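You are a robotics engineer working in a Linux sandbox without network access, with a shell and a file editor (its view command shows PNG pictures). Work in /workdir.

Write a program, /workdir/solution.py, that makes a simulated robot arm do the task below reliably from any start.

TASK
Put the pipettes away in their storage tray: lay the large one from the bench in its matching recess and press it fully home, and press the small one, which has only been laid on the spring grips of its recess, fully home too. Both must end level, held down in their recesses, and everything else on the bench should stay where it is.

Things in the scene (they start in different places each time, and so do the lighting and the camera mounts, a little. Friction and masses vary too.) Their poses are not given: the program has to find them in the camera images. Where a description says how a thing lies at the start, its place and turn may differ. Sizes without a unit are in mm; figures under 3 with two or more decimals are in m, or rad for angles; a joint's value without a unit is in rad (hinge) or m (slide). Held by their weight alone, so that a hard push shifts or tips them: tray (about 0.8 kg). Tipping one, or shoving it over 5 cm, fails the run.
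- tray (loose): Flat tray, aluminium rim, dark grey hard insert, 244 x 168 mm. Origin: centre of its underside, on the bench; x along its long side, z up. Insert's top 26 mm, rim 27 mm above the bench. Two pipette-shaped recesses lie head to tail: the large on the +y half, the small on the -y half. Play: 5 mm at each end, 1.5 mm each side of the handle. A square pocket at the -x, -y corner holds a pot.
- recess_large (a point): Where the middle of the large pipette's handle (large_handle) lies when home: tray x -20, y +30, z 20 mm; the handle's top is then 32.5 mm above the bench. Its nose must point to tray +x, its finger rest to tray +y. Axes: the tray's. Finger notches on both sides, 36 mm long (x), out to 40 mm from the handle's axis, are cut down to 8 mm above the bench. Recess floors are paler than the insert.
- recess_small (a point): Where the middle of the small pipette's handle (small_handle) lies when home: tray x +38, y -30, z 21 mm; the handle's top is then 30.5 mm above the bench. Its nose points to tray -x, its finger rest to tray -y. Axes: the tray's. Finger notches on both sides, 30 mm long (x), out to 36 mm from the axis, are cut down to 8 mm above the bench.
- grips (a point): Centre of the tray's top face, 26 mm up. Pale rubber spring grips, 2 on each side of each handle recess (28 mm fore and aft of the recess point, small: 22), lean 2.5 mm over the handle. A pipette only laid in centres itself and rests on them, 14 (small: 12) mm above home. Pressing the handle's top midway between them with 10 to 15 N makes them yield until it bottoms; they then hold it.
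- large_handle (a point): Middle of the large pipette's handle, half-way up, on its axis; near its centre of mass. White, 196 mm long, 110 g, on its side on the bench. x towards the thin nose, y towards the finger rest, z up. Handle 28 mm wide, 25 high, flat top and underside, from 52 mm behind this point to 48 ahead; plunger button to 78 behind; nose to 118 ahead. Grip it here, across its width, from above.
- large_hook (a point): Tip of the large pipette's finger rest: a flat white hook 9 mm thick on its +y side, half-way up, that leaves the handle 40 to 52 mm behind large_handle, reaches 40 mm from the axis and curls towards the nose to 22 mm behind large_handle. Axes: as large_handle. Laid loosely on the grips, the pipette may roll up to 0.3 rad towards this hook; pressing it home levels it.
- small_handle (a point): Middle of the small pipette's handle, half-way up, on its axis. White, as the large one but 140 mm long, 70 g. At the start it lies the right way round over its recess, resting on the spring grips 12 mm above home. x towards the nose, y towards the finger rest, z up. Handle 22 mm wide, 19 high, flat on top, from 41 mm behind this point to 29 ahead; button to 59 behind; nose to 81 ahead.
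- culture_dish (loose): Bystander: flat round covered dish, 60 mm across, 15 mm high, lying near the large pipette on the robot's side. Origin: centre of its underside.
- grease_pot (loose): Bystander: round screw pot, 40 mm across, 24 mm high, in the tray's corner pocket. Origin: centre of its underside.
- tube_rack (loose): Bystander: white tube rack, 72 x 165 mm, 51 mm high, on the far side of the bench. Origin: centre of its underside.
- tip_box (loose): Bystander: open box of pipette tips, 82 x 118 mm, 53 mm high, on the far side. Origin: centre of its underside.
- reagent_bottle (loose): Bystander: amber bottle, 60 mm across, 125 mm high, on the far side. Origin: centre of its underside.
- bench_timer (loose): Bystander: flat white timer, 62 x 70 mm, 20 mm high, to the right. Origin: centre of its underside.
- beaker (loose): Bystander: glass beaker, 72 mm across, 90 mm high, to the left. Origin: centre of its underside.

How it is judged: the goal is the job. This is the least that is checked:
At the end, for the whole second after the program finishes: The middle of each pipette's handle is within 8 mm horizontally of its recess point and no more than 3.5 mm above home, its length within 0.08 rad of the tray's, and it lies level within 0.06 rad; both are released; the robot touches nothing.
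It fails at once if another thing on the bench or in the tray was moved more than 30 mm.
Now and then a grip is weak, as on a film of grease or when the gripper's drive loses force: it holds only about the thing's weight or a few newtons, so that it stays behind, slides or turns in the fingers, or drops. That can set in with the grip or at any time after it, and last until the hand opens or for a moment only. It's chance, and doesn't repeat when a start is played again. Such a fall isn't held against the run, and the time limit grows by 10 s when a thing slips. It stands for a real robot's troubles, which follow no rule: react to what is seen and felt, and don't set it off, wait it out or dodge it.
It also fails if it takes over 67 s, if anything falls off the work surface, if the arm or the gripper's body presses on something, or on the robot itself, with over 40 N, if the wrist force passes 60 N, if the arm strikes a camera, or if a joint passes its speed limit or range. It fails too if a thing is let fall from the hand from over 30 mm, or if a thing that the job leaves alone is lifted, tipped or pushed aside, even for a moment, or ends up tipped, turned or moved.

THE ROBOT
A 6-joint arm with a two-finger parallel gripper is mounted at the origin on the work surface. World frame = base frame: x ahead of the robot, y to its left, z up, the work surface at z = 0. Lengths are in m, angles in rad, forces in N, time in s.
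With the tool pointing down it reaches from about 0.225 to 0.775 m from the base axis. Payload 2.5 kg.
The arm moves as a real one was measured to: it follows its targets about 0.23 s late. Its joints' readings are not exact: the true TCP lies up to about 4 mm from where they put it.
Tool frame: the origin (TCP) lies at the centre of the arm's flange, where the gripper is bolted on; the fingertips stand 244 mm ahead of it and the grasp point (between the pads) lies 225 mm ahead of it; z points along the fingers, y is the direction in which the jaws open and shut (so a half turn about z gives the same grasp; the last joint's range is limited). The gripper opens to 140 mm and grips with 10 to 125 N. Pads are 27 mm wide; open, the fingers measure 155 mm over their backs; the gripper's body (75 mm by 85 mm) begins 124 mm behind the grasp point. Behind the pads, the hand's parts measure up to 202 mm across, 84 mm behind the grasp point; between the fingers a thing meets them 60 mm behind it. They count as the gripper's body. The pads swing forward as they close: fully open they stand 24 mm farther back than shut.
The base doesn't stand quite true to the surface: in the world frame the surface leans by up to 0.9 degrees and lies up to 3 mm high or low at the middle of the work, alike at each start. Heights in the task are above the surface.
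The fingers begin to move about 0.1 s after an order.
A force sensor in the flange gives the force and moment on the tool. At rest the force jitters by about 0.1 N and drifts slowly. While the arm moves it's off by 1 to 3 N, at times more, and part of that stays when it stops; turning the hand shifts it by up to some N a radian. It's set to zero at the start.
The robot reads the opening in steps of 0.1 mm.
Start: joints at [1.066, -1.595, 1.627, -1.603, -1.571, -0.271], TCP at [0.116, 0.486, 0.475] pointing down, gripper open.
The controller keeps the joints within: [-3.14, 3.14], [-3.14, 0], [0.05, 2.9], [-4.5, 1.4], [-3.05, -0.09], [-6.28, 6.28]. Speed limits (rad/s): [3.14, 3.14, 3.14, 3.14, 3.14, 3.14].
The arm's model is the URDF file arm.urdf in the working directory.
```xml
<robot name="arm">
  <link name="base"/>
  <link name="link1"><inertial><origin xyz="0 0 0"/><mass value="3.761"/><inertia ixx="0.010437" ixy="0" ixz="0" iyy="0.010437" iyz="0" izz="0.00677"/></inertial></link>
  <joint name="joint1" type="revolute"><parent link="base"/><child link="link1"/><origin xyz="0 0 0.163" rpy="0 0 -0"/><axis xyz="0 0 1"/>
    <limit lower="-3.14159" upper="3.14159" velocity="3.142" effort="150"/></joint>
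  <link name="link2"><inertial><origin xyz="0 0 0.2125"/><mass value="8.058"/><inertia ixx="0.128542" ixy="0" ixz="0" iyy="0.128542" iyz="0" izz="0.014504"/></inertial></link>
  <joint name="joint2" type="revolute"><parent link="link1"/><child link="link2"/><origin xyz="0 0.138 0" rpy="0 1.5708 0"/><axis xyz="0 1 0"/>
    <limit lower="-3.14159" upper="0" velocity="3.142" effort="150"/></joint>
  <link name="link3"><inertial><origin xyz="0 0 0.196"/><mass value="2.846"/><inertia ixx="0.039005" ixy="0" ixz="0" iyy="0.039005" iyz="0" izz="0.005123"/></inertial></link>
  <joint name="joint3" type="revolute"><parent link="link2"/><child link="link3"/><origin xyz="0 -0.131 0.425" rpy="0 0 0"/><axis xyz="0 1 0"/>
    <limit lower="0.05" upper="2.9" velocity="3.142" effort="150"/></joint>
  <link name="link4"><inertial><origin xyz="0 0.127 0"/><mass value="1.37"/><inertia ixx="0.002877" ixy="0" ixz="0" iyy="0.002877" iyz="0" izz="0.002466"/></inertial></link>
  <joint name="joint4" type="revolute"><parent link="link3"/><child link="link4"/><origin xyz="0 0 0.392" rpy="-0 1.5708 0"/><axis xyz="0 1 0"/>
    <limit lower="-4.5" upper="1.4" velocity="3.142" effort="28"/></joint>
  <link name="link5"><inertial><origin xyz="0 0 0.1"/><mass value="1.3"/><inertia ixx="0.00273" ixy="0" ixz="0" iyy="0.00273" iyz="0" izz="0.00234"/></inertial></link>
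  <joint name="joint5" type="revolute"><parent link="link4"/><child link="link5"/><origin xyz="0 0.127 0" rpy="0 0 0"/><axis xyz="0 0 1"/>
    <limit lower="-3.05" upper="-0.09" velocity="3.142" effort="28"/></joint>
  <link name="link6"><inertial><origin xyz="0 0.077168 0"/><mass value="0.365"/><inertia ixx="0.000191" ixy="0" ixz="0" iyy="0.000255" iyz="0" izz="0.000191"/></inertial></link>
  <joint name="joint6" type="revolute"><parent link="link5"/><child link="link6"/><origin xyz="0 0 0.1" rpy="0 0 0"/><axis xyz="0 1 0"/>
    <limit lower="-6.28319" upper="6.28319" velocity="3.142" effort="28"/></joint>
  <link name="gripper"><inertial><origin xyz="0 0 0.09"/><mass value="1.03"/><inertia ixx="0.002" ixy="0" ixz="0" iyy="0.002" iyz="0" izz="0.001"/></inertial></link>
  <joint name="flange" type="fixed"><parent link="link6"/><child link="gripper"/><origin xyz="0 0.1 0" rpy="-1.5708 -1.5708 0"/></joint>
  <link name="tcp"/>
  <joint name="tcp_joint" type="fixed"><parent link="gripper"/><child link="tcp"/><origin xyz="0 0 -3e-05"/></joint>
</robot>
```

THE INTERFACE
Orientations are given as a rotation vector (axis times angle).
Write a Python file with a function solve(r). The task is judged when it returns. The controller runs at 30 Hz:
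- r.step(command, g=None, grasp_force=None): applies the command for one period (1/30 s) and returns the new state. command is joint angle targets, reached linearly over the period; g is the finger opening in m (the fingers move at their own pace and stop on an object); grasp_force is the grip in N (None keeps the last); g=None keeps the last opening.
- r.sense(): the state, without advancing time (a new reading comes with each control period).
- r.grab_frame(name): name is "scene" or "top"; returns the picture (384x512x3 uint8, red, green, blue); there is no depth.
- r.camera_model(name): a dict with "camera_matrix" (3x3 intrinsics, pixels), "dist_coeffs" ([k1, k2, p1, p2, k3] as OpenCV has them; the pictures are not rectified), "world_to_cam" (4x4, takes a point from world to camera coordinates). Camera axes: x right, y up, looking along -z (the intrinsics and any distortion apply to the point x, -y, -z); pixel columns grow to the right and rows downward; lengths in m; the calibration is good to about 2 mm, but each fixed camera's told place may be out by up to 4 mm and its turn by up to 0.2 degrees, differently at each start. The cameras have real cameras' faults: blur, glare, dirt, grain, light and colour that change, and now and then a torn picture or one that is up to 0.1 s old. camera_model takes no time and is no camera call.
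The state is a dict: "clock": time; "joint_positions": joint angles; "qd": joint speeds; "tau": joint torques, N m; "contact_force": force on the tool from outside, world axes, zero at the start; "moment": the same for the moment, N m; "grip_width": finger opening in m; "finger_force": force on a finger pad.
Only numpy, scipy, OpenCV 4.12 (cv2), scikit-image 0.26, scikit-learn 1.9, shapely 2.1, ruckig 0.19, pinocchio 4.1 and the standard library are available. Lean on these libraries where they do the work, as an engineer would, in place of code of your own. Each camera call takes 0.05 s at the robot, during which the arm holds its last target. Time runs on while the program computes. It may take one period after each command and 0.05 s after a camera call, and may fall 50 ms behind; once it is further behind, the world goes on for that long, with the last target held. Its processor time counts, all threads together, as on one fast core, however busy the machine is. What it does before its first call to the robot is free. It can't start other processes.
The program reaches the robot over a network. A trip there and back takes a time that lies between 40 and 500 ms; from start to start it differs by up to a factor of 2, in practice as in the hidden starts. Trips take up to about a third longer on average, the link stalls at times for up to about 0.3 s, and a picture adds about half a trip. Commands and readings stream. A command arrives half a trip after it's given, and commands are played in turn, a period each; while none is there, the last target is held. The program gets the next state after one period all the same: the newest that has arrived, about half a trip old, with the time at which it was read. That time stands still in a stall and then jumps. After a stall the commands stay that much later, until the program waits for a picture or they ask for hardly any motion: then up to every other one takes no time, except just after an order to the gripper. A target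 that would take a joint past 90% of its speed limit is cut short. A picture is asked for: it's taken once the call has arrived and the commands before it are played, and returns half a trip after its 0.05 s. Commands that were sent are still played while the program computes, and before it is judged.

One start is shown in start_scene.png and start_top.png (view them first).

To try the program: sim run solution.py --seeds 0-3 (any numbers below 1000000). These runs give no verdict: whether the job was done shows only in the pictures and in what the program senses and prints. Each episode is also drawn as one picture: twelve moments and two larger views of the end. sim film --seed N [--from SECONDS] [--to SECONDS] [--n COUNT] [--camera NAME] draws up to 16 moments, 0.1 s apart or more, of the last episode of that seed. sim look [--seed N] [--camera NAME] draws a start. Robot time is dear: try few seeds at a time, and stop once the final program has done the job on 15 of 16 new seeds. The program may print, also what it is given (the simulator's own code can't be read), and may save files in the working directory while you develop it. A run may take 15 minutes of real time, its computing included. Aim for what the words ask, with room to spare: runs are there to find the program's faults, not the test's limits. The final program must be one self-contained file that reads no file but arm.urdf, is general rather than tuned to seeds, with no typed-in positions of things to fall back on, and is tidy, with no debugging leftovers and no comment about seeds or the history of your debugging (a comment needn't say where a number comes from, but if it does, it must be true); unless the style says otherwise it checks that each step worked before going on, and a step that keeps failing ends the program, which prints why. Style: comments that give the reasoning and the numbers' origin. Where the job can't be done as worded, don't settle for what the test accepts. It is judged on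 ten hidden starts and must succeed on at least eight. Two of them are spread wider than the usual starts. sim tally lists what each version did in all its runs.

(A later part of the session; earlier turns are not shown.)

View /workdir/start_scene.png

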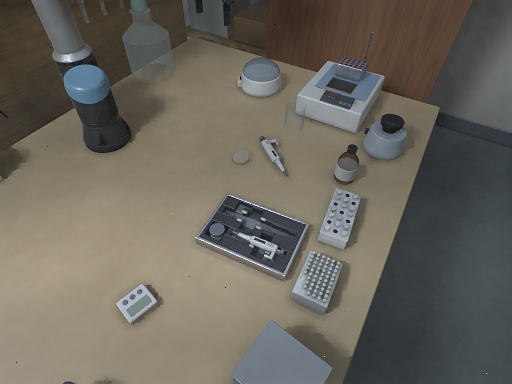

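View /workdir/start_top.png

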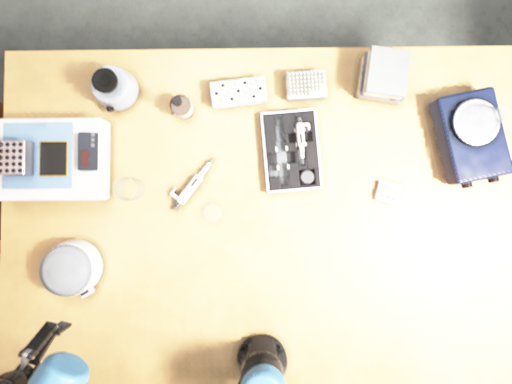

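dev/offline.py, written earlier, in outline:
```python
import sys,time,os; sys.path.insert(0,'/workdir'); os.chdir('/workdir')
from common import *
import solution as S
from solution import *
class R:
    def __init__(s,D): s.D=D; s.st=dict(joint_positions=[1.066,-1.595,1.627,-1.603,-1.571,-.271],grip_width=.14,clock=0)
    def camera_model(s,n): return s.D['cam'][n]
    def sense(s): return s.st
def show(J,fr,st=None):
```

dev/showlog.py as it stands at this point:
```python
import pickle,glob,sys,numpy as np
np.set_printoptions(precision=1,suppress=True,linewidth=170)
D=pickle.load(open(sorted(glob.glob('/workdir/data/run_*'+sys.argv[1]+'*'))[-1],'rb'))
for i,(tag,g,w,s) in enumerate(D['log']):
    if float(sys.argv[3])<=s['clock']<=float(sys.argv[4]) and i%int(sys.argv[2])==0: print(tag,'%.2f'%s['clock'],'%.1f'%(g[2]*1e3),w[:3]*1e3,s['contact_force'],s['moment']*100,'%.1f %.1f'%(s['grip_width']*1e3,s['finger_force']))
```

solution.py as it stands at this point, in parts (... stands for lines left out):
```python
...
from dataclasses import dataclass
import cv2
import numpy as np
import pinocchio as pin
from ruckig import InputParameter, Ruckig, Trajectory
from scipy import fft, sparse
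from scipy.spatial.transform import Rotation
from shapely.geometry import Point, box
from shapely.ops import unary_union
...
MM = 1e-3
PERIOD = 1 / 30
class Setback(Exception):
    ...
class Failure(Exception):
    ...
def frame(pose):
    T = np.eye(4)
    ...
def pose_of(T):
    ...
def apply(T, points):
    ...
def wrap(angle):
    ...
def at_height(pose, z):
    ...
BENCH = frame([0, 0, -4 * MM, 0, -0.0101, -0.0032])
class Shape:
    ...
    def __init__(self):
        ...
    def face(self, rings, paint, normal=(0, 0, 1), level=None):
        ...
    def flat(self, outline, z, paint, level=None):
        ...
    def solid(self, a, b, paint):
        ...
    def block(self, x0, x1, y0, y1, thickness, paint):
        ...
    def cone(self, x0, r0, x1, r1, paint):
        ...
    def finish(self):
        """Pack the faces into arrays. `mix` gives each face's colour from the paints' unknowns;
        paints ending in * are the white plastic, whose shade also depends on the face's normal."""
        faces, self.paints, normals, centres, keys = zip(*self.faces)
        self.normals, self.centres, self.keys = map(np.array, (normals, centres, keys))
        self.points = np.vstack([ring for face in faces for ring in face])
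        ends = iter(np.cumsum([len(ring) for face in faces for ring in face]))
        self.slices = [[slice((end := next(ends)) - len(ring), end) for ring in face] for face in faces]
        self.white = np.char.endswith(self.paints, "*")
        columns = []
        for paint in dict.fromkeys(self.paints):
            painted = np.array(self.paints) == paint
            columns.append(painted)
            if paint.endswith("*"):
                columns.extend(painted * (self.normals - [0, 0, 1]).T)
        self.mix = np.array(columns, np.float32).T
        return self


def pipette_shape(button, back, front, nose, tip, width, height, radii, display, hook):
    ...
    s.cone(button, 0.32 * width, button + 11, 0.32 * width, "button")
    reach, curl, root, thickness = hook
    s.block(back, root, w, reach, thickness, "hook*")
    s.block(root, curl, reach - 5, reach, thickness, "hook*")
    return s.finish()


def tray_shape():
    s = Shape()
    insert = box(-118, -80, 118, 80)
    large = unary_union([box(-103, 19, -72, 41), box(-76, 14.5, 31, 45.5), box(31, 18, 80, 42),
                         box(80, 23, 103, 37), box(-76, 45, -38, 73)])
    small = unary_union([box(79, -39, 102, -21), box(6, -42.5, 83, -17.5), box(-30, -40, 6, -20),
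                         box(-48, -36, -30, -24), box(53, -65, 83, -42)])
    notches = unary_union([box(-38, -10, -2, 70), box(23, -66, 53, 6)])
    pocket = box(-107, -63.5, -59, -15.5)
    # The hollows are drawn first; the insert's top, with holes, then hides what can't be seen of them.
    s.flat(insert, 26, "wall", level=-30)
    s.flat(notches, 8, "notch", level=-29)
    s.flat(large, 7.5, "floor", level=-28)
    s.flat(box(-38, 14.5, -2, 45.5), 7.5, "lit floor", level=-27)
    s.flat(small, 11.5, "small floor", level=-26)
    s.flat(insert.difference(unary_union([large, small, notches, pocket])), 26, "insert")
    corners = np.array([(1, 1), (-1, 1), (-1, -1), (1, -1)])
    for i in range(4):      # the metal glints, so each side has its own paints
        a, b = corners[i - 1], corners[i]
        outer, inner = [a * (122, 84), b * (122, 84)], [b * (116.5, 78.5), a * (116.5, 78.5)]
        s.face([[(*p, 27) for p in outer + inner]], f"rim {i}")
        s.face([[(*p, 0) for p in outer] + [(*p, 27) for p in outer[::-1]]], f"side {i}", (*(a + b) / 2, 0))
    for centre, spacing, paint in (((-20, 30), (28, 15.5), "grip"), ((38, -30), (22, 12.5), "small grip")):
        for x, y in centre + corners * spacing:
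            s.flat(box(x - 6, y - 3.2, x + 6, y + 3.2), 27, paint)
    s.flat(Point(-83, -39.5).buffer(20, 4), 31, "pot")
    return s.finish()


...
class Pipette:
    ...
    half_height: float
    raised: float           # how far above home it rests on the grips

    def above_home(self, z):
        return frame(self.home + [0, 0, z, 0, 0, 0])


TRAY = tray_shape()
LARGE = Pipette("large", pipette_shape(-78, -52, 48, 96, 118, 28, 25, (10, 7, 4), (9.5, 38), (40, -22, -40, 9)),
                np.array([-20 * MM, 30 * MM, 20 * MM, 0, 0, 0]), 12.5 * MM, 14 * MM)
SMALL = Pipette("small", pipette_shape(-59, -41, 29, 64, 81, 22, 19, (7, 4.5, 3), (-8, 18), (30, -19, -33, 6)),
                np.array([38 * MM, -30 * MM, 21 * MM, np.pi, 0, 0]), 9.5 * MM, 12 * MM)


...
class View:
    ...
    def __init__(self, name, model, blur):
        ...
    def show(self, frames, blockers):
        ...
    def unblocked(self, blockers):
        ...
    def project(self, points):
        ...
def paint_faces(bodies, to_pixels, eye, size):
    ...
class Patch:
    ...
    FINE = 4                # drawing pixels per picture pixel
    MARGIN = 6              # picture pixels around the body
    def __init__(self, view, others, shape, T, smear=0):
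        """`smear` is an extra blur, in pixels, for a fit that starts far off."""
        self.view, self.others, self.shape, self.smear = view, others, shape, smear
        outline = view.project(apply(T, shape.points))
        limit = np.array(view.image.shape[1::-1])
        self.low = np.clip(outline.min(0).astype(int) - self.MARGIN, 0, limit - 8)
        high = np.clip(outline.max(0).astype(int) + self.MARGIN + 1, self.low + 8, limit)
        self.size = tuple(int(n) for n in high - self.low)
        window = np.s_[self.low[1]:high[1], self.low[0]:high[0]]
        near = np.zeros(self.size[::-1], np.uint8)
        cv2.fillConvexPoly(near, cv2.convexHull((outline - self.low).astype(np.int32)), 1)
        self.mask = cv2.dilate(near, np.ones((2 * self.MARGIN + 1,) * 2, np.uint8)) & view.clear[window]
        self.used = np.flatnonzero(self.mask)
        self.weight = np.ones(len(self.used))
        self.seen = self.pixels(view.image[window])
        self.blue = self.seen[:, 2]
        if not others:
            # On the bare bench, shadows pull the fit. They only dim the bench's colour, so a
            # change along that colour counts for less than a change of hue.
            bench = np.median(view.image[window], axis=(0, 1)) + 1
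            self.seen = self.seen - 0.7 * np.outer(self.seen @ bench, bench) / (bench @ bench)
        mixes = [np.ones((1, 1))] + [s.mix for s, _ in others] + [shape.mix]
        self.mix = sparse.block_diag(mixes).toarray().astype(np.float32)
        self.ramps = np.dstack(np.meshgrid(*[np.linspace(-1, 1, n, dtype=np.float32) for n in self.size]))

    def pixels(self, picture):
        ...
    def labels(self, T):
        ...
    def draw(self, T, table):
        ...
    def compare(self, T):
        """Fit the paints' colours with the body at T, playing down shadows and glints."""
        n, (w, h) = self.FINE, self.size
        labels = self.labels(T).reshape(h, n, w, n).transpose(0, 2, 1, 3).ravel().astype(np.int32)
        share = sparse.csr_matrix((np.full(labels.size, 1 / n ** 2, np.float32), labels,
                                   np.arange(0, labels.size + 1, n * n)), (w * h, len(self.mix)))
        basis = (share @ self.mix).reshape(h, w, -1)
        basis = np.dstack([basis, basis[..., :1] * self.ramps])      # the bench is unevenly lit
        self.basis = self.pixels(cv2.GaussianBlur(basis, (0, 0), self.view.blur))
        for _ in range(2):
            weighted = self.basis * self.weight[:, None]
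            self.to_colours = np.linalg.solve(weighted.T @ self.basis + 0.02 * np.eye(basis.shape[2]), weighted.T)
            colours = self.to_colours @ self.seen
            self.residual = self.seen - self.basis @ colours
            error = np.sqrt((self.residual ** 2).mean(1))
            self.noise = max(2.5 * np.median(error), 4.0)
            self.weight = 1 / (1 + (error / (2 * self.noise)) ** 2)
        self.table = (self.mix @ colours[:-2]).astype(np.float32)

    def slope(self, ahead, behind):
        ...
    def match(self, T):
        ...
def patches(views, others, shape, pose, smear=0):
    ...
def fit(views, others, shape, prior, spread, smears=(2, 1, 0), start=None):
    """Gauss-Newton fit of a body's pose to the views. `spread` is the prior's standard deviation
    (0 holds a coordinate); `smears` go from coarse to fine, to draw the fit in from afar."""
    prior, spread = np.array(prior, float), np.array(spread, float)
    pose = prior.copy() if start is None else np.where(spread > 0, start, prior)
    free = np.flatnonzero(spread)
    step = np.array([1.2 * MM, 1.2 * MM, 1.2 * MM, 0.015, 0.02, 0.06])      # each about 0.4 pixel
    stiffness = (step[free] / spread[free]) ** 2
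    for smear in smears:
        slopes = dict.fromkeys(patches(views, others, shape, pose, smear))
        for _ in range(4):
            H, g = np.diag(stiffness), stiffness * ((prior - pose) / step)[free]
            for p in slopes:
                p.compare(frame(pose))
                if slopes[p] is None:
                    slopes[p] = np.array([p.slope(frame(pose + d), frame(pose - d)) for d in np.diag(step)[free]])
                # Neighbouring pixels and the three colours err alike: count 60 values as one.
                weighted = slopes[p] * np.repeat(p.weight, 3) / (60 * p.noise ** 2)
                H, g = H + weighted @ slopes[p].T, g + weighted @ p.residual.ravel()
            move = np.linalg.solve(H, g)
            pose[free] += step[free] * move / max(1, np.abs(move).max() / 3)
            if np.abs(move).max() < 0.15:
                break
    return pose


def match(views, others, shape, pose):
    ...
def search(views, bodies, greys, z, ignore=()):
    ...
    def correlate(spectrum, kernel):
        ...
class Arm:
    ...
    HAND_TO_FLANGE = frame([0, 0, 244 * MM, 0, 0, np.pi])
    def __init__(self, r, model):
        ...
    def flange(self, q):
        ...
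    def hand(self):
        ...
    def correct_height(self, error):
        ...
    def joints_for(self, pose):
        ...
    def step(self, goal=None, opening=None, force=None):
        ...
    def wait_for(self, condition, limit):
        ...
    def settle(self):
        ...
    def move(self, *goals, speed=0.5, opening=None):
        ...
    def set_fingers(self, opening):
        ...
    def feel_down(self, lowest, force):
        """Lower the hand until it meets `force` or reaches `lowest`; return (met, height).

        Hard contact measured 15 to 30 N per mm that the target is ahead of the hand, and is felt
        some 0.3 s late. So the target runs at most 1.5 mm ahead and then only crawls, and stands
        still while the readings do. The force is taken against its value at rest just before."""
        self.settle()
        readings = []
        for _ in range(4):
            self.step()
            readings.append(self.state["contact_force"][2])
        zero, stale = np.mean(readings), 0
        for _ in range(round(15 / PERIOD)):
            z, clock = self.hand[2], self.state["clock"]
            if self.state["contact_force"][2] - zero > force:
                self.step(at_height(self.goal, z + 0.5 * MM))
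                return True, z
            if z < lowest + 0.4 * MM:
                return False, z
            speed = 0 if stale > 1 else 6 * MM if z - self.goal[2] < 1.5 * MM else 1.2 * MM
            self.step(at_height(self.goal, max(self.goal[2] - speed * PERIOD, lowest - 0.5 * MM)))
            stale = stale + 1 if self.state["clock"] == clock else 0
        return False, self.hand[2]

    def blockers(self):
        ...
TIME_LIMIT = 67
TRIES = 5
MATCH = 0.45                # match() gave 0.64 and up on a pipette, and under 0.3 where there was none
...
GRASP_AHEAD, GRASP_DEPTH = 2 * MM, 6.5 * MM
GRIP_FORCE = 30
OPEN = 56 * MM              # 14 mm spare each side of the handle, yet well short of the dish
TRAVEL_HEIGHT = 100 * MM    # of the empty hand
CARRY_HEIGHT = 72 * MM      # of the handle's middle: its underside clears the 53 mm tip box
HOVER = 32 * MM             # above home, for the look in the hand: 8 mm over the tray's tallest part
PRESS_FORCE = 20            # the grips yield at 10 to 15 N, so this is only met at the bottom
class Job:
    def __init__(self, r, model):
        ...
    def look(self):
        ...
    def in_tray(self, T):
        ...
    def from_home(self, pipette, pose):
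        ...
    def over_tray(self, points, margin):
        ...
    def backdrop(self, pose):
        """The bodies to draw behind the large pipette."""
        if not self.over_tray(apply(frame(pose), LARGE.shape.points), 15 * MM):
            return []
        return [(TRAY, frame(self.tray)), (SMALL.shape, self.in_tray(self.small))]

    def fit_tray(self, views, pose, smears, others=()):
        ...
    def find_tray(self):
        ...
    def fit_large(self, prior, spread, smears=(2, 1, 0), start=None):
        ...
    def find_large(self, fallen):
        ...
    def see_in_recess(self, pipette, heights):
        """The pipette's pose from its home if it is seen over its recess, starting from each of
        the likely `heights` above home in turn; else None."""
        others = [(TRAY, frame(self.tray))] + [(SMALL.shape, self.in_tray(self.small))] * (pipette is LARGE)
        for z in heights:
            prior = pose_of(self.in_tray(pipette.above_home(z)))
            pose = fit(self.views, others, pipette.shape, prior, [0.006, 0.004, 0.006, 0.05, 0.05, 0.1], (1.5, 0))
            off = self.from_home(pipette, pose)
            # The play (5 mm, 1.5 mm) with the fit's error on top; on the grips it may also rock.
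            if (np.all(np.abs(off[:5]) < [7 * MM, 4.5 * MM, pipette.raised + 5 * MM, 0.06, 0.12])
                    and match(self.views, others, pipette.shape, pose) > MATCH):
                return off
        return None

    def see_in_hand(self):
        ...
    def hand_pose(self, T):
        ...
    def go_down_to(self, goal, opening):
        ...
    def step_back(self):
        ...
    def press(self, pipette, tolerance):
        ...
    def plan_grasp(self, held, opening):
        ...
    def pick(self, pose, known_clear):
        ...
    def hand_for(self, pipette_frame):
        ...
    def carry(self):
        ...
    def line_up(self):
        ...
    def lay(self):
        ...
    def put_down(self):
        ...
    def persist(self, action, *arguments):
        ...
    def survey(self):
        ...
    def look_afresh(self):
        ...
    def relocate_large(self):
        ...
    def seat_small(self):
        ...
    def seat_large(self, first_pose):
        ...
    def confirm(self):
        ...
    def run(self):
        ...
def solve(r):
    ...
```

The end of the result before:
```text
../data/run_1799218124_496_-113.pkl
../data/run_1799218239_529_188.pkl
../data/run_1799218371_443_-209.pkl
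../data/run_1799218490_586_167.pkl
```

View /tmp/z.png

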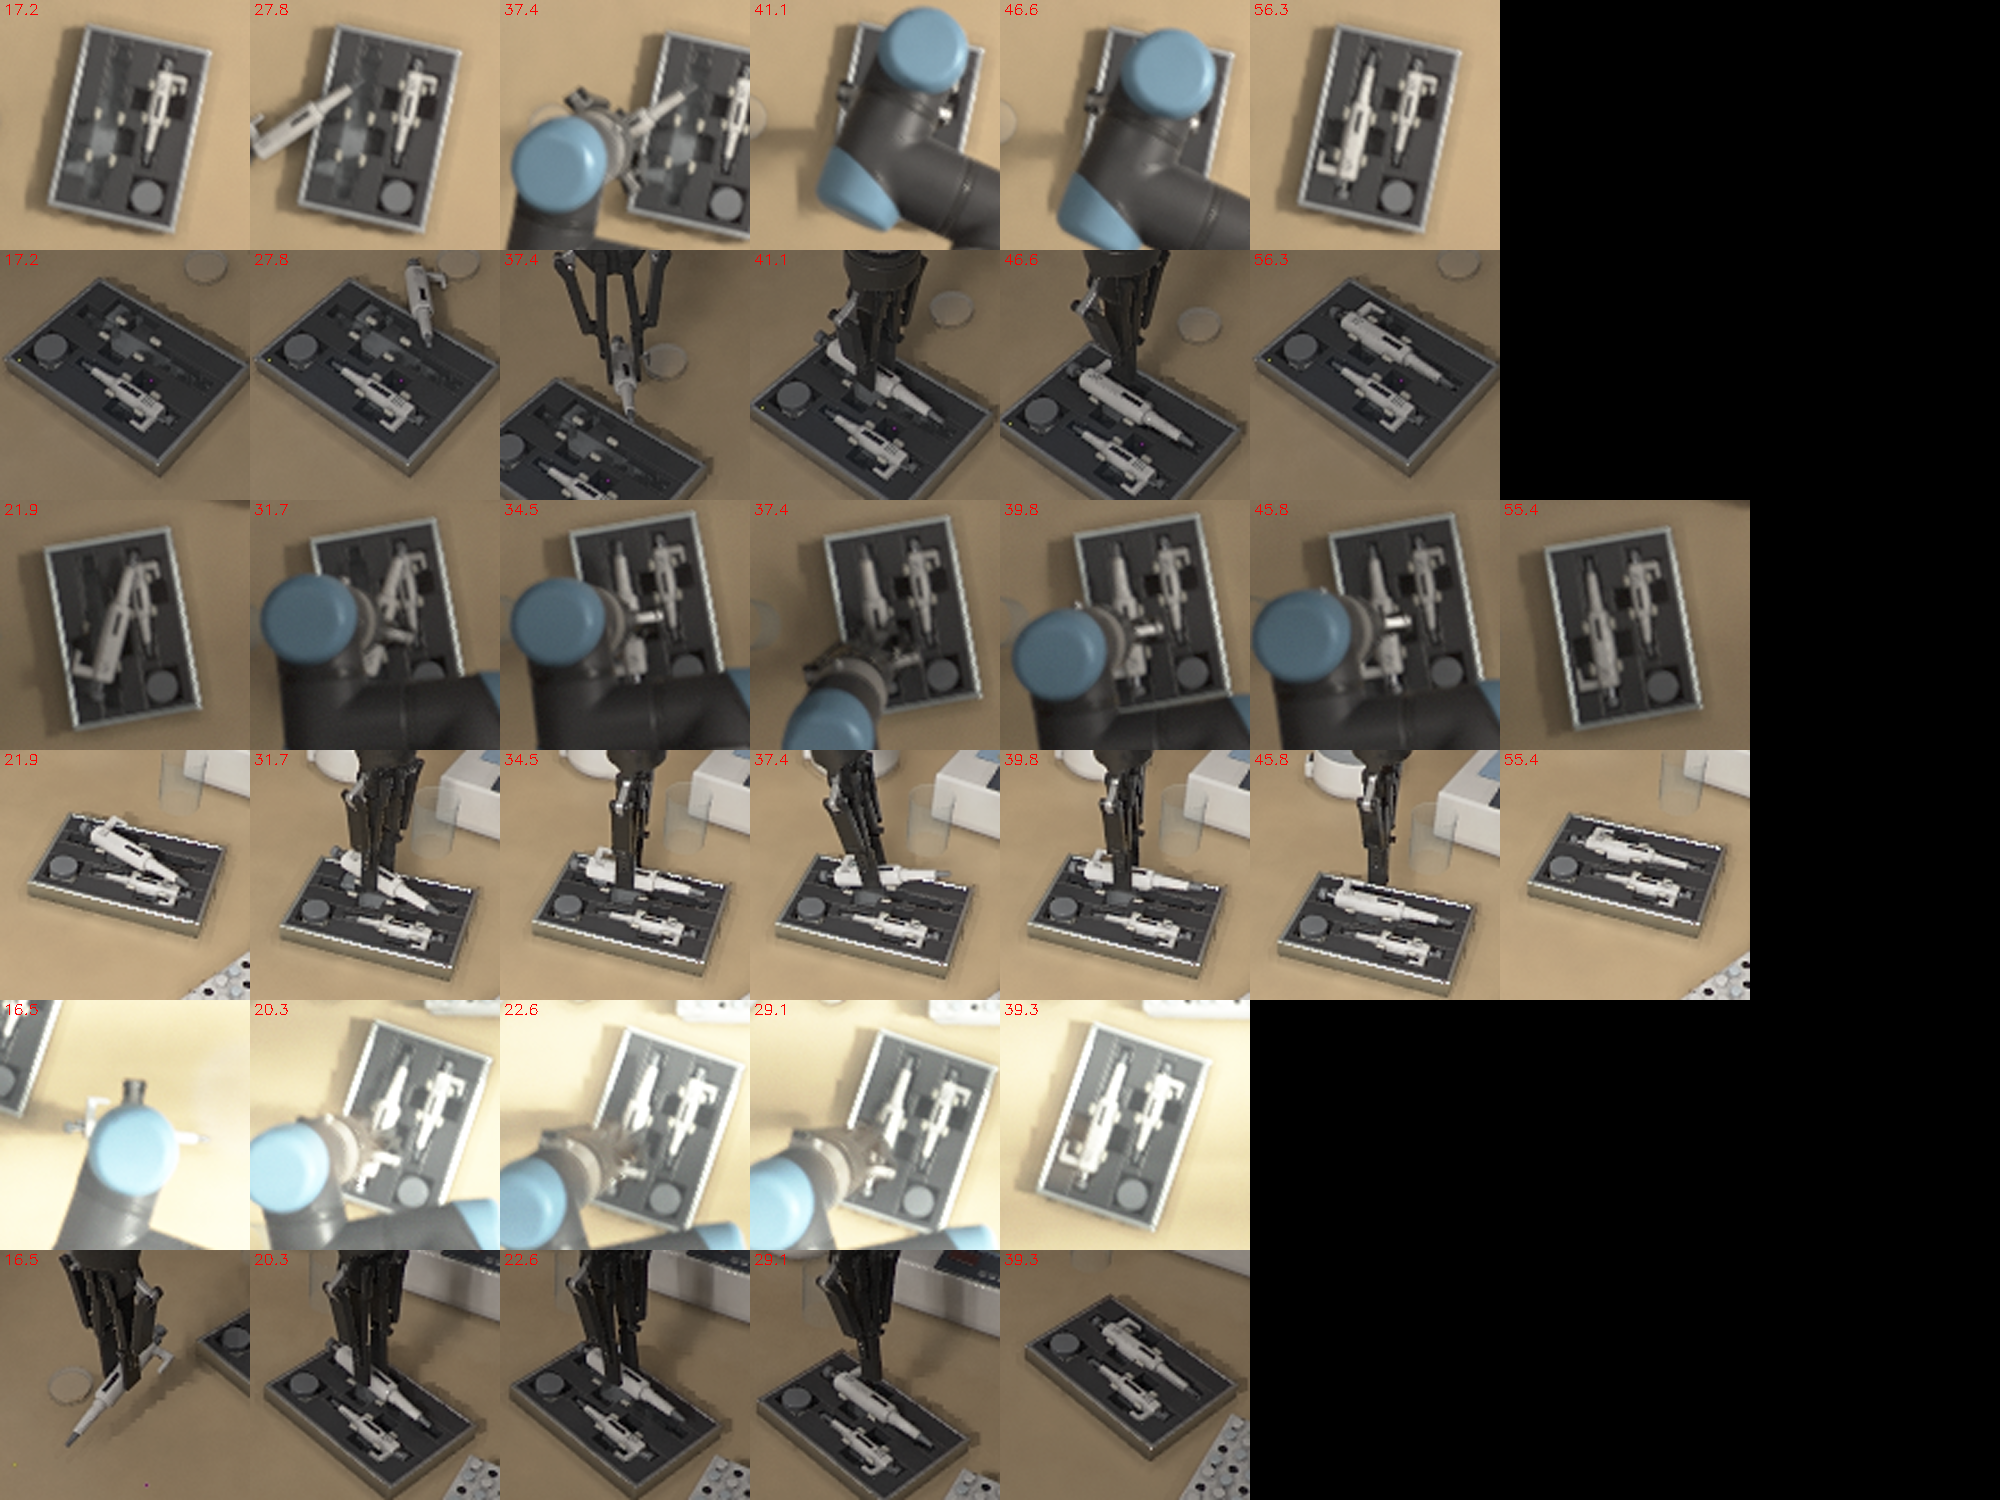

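```bash
cd /workdir; cat > dev/replay.py <<'E'
from offline import *
for f in sorted(glob.glob('data/run_*'))[int(sys.argv[1]):]:
    D=pickle.load(open(f,'rb')); J=Job(R(D),model); J.small=SMALL.above_home(0); L=D['looks']; print(f)
    for i in range(2,len(L),2):
        for v,(n,fr,b,T,tray,st,g) in zip(J.views,L[i:i+2]): v.T=T; v.show(fr,b)
        J.tray=tray; J.arm.state=st
        if st['grip_width']<.02: continue
        e=pose_of(frame(g)@frame([-.002,0,.0065,0,0,0])); out=[]
        for dp in (0,.25,-.25,.5):
            sc,p=J.fit_large(e+[0,0,0,0,dp,0],[.01,.01,.004,.005,.15,0]); out.append('%.2f %s'%(sc,((p-e)*1e3)[[0,1,2,4]]))
        print('%.1f'%st['clock'],[int(q.match(frame(e))[1]) for q in patches(J.views,J.backdrop(e),LARGE.shape,e)],*out,'| wrong %.2f'%J.fit_large(e+[0,0,.04,0,0,0],[.01,.01,.004,.005,.15,0])[0])
E
python - <<'E'
s=open('solution.py').read()
o=s[s.index("        self.seen = self.pixels(view.image[window])"):s.index("        mixes = [")]
s=s.replace(o,'''        # Colours are taken relative to the commonest, which is what a paint barely in sight defaults to.
        common = np.median(view.image[window], axis=(0, 1)) + 1
        self.seen = self.pixels(view.image[window] - common)
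        self.blue = self.seen[:, 2]
        if not others:
            # On the bare bench, shadows pull the fit. They only dim the bench's colour, so a
            # change along that colour counts for less than a change of hue.
            self.seen = self.seen - 0.7 * np.outer(self.seen @ common, common) / (common @ common)
''').replace("0.02 * np.eye(basis.shape[2])","0.3 * np.eye(basis.shape[2])")
open('solution.py','w').write(s)
E
cd dev; OMP_NUM_THREADS=1 python replay.py 0
```

```text
data/run_1799217826_418_185.pkl
14.9 [71, 206] 0.85 [ -1.7   1.4  -0.8 -27.9] 0.87 [-1.4  1.2 -1.7 12.6] 0.79 [ -1.7   1.6   0.8 -65. ] 0.56 [ -2.   -0.2  -1.6 296.8] | wrong 0.29
19.2 [144, 96] 0.83 [-4.6 -2.4  2.4 23.6] 0.88 [-5.6 -1.6 -1.3 39.7] 0.80 [-4.2 -2.4  2.4  1.9] 0.64 [  0.5   2.2  -0.1 391.5] | wrong 0.56
data/run_1799217828_572_226.pkl
15.7 [27, 228] 0.77 [ -5.9   0.8  -2.8 -15. ] 0.68 [ -7.5   1.6  -3.3 129.7] 0.70 [  -4.     3.8   -1.2 -101.7] 0.40 [ -4.8  -4.5   1.4 338. ] | wrong 0.48
19.8 [105, 108] 0.75 [-7.2  0.5  0.5 40. ] 0.84 [-7.7  0.8 -1.3 79.2] 0.67 [-6.1 -0.7  2.4 -1.3] 0.53 [  6.4  -4.   -0.2 511.1] | wrong -0.03
data/run_1799217836_596_-192.pkl
17.7 [125, 120] 0.70 [  1.6   1.8  -1.1 -11.7] 0.67 [ 1.   2.7  0.5 57.6] 0.66 [  2.1   3.3   0.9 -92.1] 0.42 [ -0.2   2.7   2.1 387.1] | wrong 0.47
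22.6 [13, 197] 0.68 [-6.2  0.7  0.6 12.6] 0.75 [ -5.6  -2.4  -0.1 104.7] 0.56 [  -4.9   -1.4    1.  -107.5] 0.63 [ -7.1   6.1   1.2 428.5] | wrong -0.23
data/run_1799217862_606_-213.pkl
29.4 [111, 160] 0.85 [ 0.7 -0.8 -1.7  2.1] 0.79 [ 0.   2.7 -1.3 69.3] 0.75 [ -1.4   1.3  -0.8 -60.9] 0.61 [ -1.    0.1  -2.6 220.7] | wrong 0.41
34.3 [51, 203] 0.71 [-7.3 -2.7  3.3 33.3] 0.78 [-5.8 -5.3  2.  81.3] 0.59 [ -7.2  -1.3   2.1 -19.8] 0.72 [ -3.2  -4.8   2.4 160. ] | wrong -0.05
data/run_1799218124_496_-113.pkl
27.8 [207, 221] -0.18 [-0.5 -0.1 -0.  -0.7] -0.17 [ -0.4   0.3   0.  247.5] -0.15 [  -0.2    0.1   -0.  -248.6] -0.19 [ -0.1   0.5  -0.  500.5] | wrong 0.02
37.4 [152, 174] 0.50 [ -7.2   5.2  -0.5 -53.7] 0.33 [ -0.6   0.8  -0.5 172.8] 0.51 [  -5.8    3.    -1.5 -140.3] 0.34 [ -2.6   1.9  -0.8 545.6] | wrong 0.34
41.1 [163] 0.58 [ -8.7   0.2   2.1 -64.7] 0.78 [ -8.7  -6.4  -0.2 -43.7] 0.65 [-10.8  -1.9   4.4 -89.7] 0.44 [  2.8  -6.1  -1.1 390.4] | wrong -0.19
data/run_1799218239_529_188.pkl
21.9 [226, 148] -0.07 [  0.5   0.   -0.  -10.8] -0.09 [ -0.5   0.2   0.2 231.4] -0.09 [   0.6   -1.1   -0.3 -223.8] -0.13 [ -1.6   0.8   0.5 485.8] | wrong -0.21
31.7 [102, 105] 0.77 [-0.9 -5.5  4.   3.7] 0.81 [-1.  -4.3  1.2 54.8] 0.68 [ -0.9  -5.3   5.5 -28.5] 0.65 [ -0.5  -4.4  -0.2 247.6] | wrong 0.43
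34.5 [119, 156] 0.15 [-2.3 -4.1  0.7  4.5] 0.21 [-2.7 -4.  -0.8 21.2] 0.11 [-1.4 -5.2  2.6 -2.2] 0.76 [ -3.5  -6.5  -1.  122.9] | wrong -0.19
37.4 [156, 126] 0.70 [-1.4 -7.8  3.5  0.5] 0.77 [-1.1 -7.2  0.6 63. ] 0.69 [-1.5 -7.2  2.6  0.9] 0.73 [ -1.9  -6.3  -2.  163.4] | wrong 0.12
39.8 [130, 150] 0.75 [-1.5 -7.5  3.8  2.2] 0.83 [-2.2 -8.3  3.3 59.6] 0.76 [-1.3 -7.3  3.7  4.2] 0.74 [ -3.8  -7.3   0.3 153.6] | wrong 0.30
data/run_1799218371_443_-209.pkl
22.1 [208, 166] 0.20 [ 4.3 -5.9 -1.1 11.5] 0.18 [  1.3  -5.6  -0.3 304.4] 0.15 [   1.8   -3.9   -0.6 -334.8] 0.13 [ -0.6  -3.6   0.  548.6] | wrong 0.15
32.9 [119, 183] 0.85 [-0.3  0.4  0.5 50.6] 0.85 [-0.1  0.3  1.5 65.3] 0.62 [  2.9   2.9   0.8 -59. ] 0.67 [  0.4  -1.1  -0.3 213.2] | wrong 0.24
35.4 [114, 179] 0.80 [ 0.1  1.2 -0.2 47. ] 0.79 [ 0.4  1.8 -0.5 60.7] 0.67 [  2.9   2.1  -0.1 -61.1] 0.67 [  2.5   2.3   2.6 282.1] | wrong 0.12
data/run_1799218490_586_167.pkl
16.5 [50, 181] 0.67 [ -1.8  -2.    1.3 207.1] 0.62 [ -1.3  -1.1  -0.9 231.1] 0.29 [   2.     1.4   -2.5 -139.8] 0.65 [ -2.7  -0.   -0.5 290.4] | wrong 0.04
20.3 [148, 99] 0.25 [-8.5 -3.7  3.6 18.7] 0.77 [ -7.5  -5.3  -0.3 279.7] 0.15 [  -9.5   -2.2    2.5 -133.1] 0.77 [ -6.9  -5.4   1.2 319.7] | wrong -0.01
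22.6 [150, 91] 0.42 [-3.7 -6.3  2.8 41.9] 0.75 [ -5.4  -6.8  -0.5 270.8] -0.00 [   1.8    3.3    2.7 -129.8] 0.77 [ -7.2  -5.3  -1.9 288.7] | wrong -0.05
```

```bash
cd /workdir/dev; cat > viz.py <<'E'
from offline import *
def get(key,t):
    D=pickle.load(open(glob.glob('data/run_*'+key+'*')[0],'rb')); J=Job(R(D),model); J.small=SMALL.above_home(0); L=D['looks']
    i=min(range(2,len(L),2),key=lambda i:abs(L[i][5]['clock']-t))
    for v,(n,fr,b,T,tray,st,g) in zip(J.views,L[i:i+2]): v.T=T; v.show(fr,b)
    J.tray=tray; J.arm.state=st; return J,pose_of(frame(g)@frame([-.002,0,.0065,0,0,0]))
def panel(J,p):
    out=[]
    for q in patches(J.views,J.backdrop(p),LARGE.shape,p):
        q.compare(frame(p)); c=np.zeros((90,4*90,3))
        for k,a in enumerate([q.seen+60,q.seen-q.residual+60,q.draw(None,q.table)+60,q.weight[:,None]*255+0*q.seen]):
            m=np.zeros((q.mask.size,3)); m[q.used]=a; m=m.reshape(*q.mask.shape,3)[:90,:90]; c[:m.shape[0],k*90:k*90+m.shape[1]]=m
        out.append(c)
    return np.hstack(out+[out[0]*0]*(2-len(out))).clip(0,255).astype('u1')
if __name__=='__main__':
  rows=[]
  for key,t in(('529_188',34.5),('572_226',19.8),('606_-213',34.3)):
    J,e=get(key,t)
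    for dp in(0,.5 if t==34.5 else .25): sc,p=J.fit_large(e+[0,0,0,0,dp,0],[.01,.01,.004,.005,.15,0]); rows.append(panel(J,p)); print(sc,(p-e)*1e3)
  cv2.imwrite('/tmp/z.png',cv2.resize(np.vstack(rows),None,fx=2.7,fy=2.7,interpolation=cv2.INTER_CUBIC)[...,::-1])
E
OMP_NUM_THREADS=1 python viz.py
```

View /tmp/z.png

```text
0.1494355552333388 [-2.3 -4.1  0.7 -1.1  4.5  0. ]
0.7645255906834894 [ -3.5  -6.5  -1.   -1.6 122.9   0. ]
0.7542594698485807 [-7.2  0.5  0.5 -0.7 40.   0. ]
0.8399204694257021 [-7.7  0.8 -1.3 -1.2 79.2  0. ]
0.7123592508897111 [-7.3 -2.7  3.3 -0.7 33.3  0. ]
0.7831048200788414 [-5.8 -5.3  2.   0.9 81.3  0. ]
```

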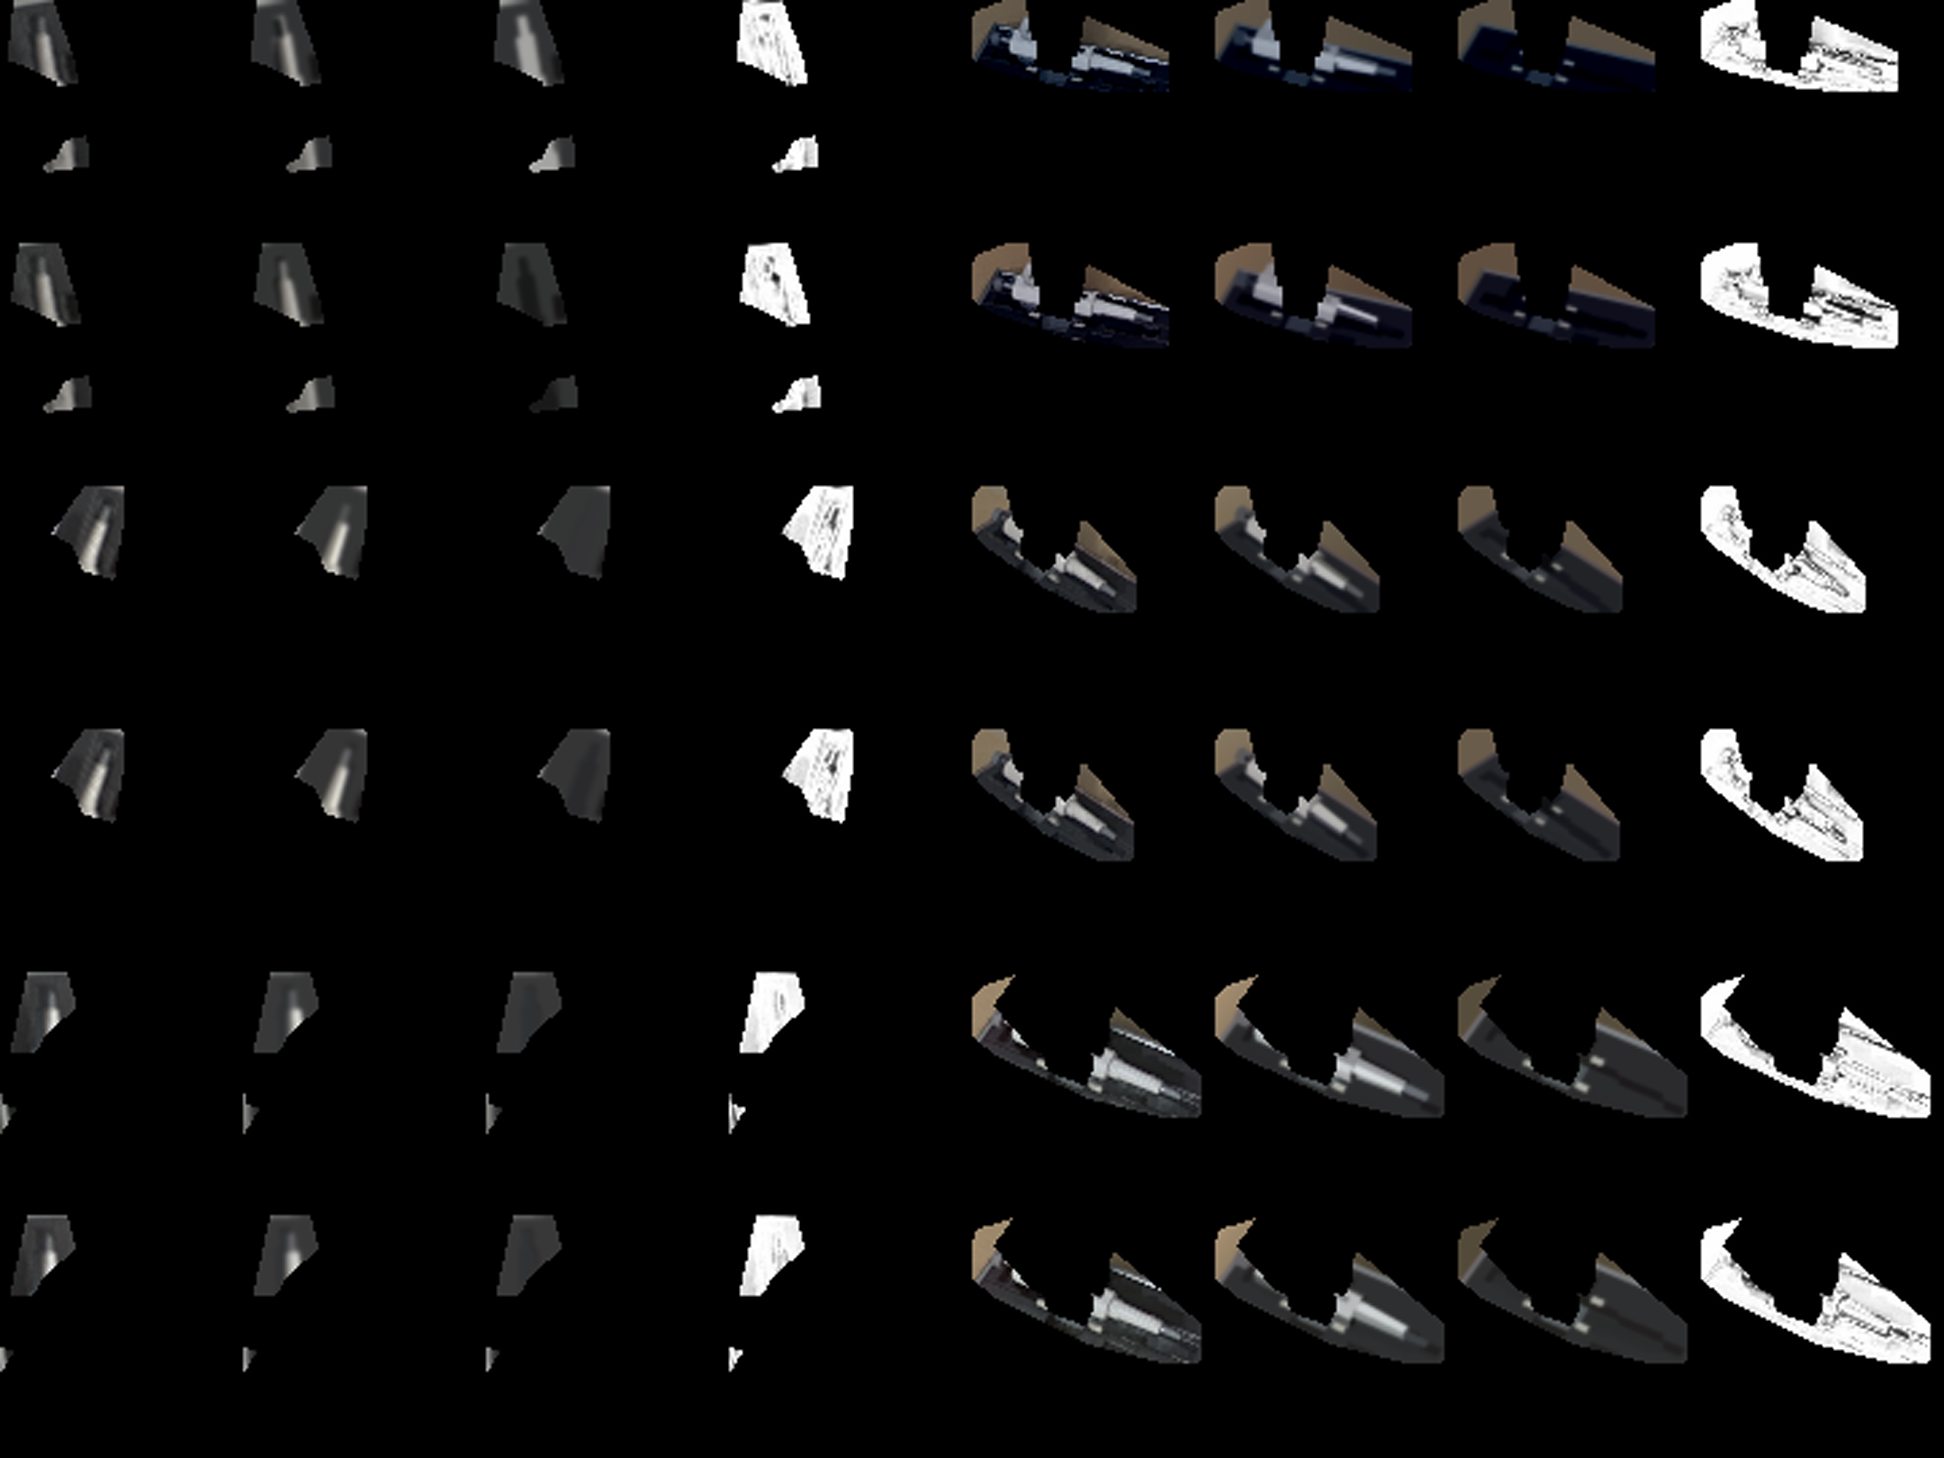

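```bash
cd /workdir; python - <<'E'
s=open('solution.py').read()
def rep(a,b,new):
    global s
    i=s.index(a); j=s.index(b,i); s=s[:i]+new+s[j:]
rep("        columns = []","        self.mix = np.array",'''        columns = [np.array(self.paints) == paint for paint in dict.fromkeys(self.paints)]
        if self.white.any():
            columns += [self.white, *(SH[0] * self.white * (self.normals - [0, 0, 1]).T)]
''')
s=s.replace("columns = [np.array(self.paints) == paint for","columns = [(np.array(self.paints) == paint) * (SH[1] if paint.endswith('*') else 1) for")
s=s.replace("def tray_shape():\n    s = Shape()","def tray_shape(plain):\n    s = Shape()")
rep('    s.flat(insert, 26, "wall"','    s.flat(insert.difference','''    hollows = [(insert, 26, "wall"), (notches, 8, "notch"), (large, 7.5, "floor"),
               (box(-38, 14.5, -2, 45.5), 7.5, "lit floor"), (small, 11.5, "small floor")]
    for level, (outline, z, paint) in enumerate(hollows, -30):
        s.flat(outline, z, "insert" if plain else paint, level)
''')
s=s.replace("TRAY = tray_shape()","TRAY, PLAIN_TRAY = tray_shape(plain=False), tray_shape(plain=True)")
s=s.replace("[(TRAY, frame(self.tray))","[(PLAIN_TRAY, frame(self.tray))")
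s=s.replace("MM = 1e-3\n","MM = 1e-3\nimport os; SH=eval(os.environ['SH'])\n")
s=s.replace("self.weight = 1 / (1 + (error / (2 * self.noise)) ** 2)","self.weight = 1 / (1 + (error / (SH[2] * self.noise)) ** 2)").replace("for _ in range(4):\n            H, g","for _ in range(SH[3]):\n            H, g")
open('solution.py','w').write(s)
E
cat > dev/bench.py <<'E'
from viz import *
cases=[('418_185',14.9,0),('418_185',19.2,0),('572_226',15.7,0),('572_226',19.8,0),('596_-192',17.7,0),('596_-192',22.6,0),('606_-213',29.4,0),('606_-213',34.3,0),('529_188',34.5,0),('529_188',39.8,0),('443_-209',35.4,0),('586_167',16.5,.27),('586_167',20.3,.27)]
E=[];Sp=[];M=[];t0=time.process_time()
for k,t,tp in cases:
    J,e=get(k,t); P=[]
    for dp in (0,.2,-.2):
        sc,p=J.fit_large(e+[0,0,0,0,dp+tp,0],[.01,.01,.004,.005,.15,0]); P.append(p-e-[0,0,0,0,tp,0]); M.append(sc)
    P=np.array(P)*1e3; E.append(P[0]); Sp.append(np.ptp(P,axis=0))
E=np.array(E)
print(S.SH,'z',E[:,2],'\n  pitch',E[:,4].round(),'\n  spread',np.mean(Sp,0),np.max(Sp,0),'match min %.2f'%min(M[::3]),'t %.2f'%((time.process_time()-t0)/len(M)))
E
cd dev; export OMP_NUM_THREADS=1; for v in "1,1,2,4" "0.3,0.3,2,4" "0.15,0.15,2,4" "0.07,0.1,2,4"; do SH=$v python bench.py > /tmp/o_$v & done; wait; for v in "0.15,0.15,4,4" "0.07,0.1,4,4" "0.15,0.15,4,7" "0.03,0.1,4,4"; do SH=$v python bench.py > /tmp/o_$v & done; wait; cat /tmp/o_*
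```

```text
(0.03, 0.1, 4, 4) z [ 1.7  1.4  0.2  3.3  1.2  1.2  0.5  6.3  4.3  4.5  0.3  0.4 -0.9] 
  pitch [ -9.  27. -15.  52. -37.  86.  -9.  56.  20.  17.  44.   1.  48.] 
  spread [ 0.9  0.9  2.   1.1 29.3  0. ] [ 2.1  2.3  4.7  2.6 55.7  0. ] match min 0.68 t 0.19
(0.07, 0.1, 2, 4) z [ 0.5  3.2  0.9  3.5  0.6  0.3 -1.7  5.6  4.1  4.5 -0.5  1.  -1.6] 
  pitch [-20.  32.   3.  49. -31.  74.  -9.  53.  16.  14.  43.   3.  44.] 
  spread [ 0.8  0.8  1.7  0.7 28.   0. ] [ 1.8  1.9  3.3  1.7 94.7  0. ] match min 0.69 t 0.21
(0.07, 0.1, 4, 4) z [ 0.5  1.3 -1.2  4.1  1.4 -0.4 -0.8  3.9  4.7  4.1 -0.9  1.2 -0.7] 
  pitch [-23.  27. -25.  61. -24.  73. -10.  39.  11.  19.  35.   3.  57.] 
  spread [ 0.8  1.   1.7  1.2 24.1  0. ] [ 2.1  2.5  3.7  3.8 61.5  0. ] match min 0.69 t 0.19
(0.15, 0.15, 2, 4) z [ 0.7  3.  -3.3  3.3  0.1 -0.7 -3.5  5.   2.6  3.3 -2.   1.5  0.9] 
  pitch [-23.  36. -32.  56. -19.  49.  -3.  42.  15.   6.  31.  -7.  53.] 
  spread [ 0.8  1.4  2.   1.  23.   0. ] [ 2.2  2.5  3.4  2.1 69.8  0. ] match min 0.69 t 0.21
(0.15, 0.15, 4, 4) z [-1.3  1.8 -3.9  2.2  0.1 -0.8 -3.1  4.5  3.8  3.5 -3.1 -0.  -1.8] 
  pitch [-19.  34. -23.  58. -12.  51.   1.  32.  23.   8.  12. -11.  34.] 
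  spread [ 0.7  1.1  1.5  1.4 25.   0. ] [ 1.4  2.5  5.9  3.6 68.7  0. ] match min 0.70 t 0.19
(0.15, 0.15, 4, 7) z [-1.3 -0.2 -1.   0.6  0.1 -1.5 -3.1  3.9  4.3  4.  -3.  -0.  -1.1] 
  pitch [-19.  25. -42.  38. -12.  51.   1.  39.  22.   9.  12. -11.  48.] 
  spread [ 0.9  1.3  2.1  1.5 26.7  0. ] [ 1.6  4.5  6.2  3.8 59.6  0. ] match min 0.70 t 0.23
(0.3, 0.3, 2, 4) z [-1.4 -0.4 -1.2  0.3 -0.2  0.6 -4.1  3.7  3.3  3.  -1.7 -2.4 -1. ] 
  pitch [-20.  24. -20.  49. -11.  31.   5.  34.  11.   7.  23. -23.  28.] 
  spread [ 1.3  1.5  1.6  1.  30.1  0. ] [ 5.5  3.8  5.1  1.8 54.5  0. ] match min 0.69 t 0.21
(1, 1, 2, 4) z [-0.8  0.8 -1.7  1.8 -0.1  0.3 -3.5  2.8  3.3  3.7 -0.7  0.3 -1.4] 
  pitch [-28.  28. -35.  38. -11.  22.   0.  30.  10.   8.  27. -40.  33.] 
  spread [ 1.5  1.2  1.7  1.  30.8  0. ] [  5.3   3.1   4.2   1.8 116.1   0. ] match min 0.63 t 0.20
```

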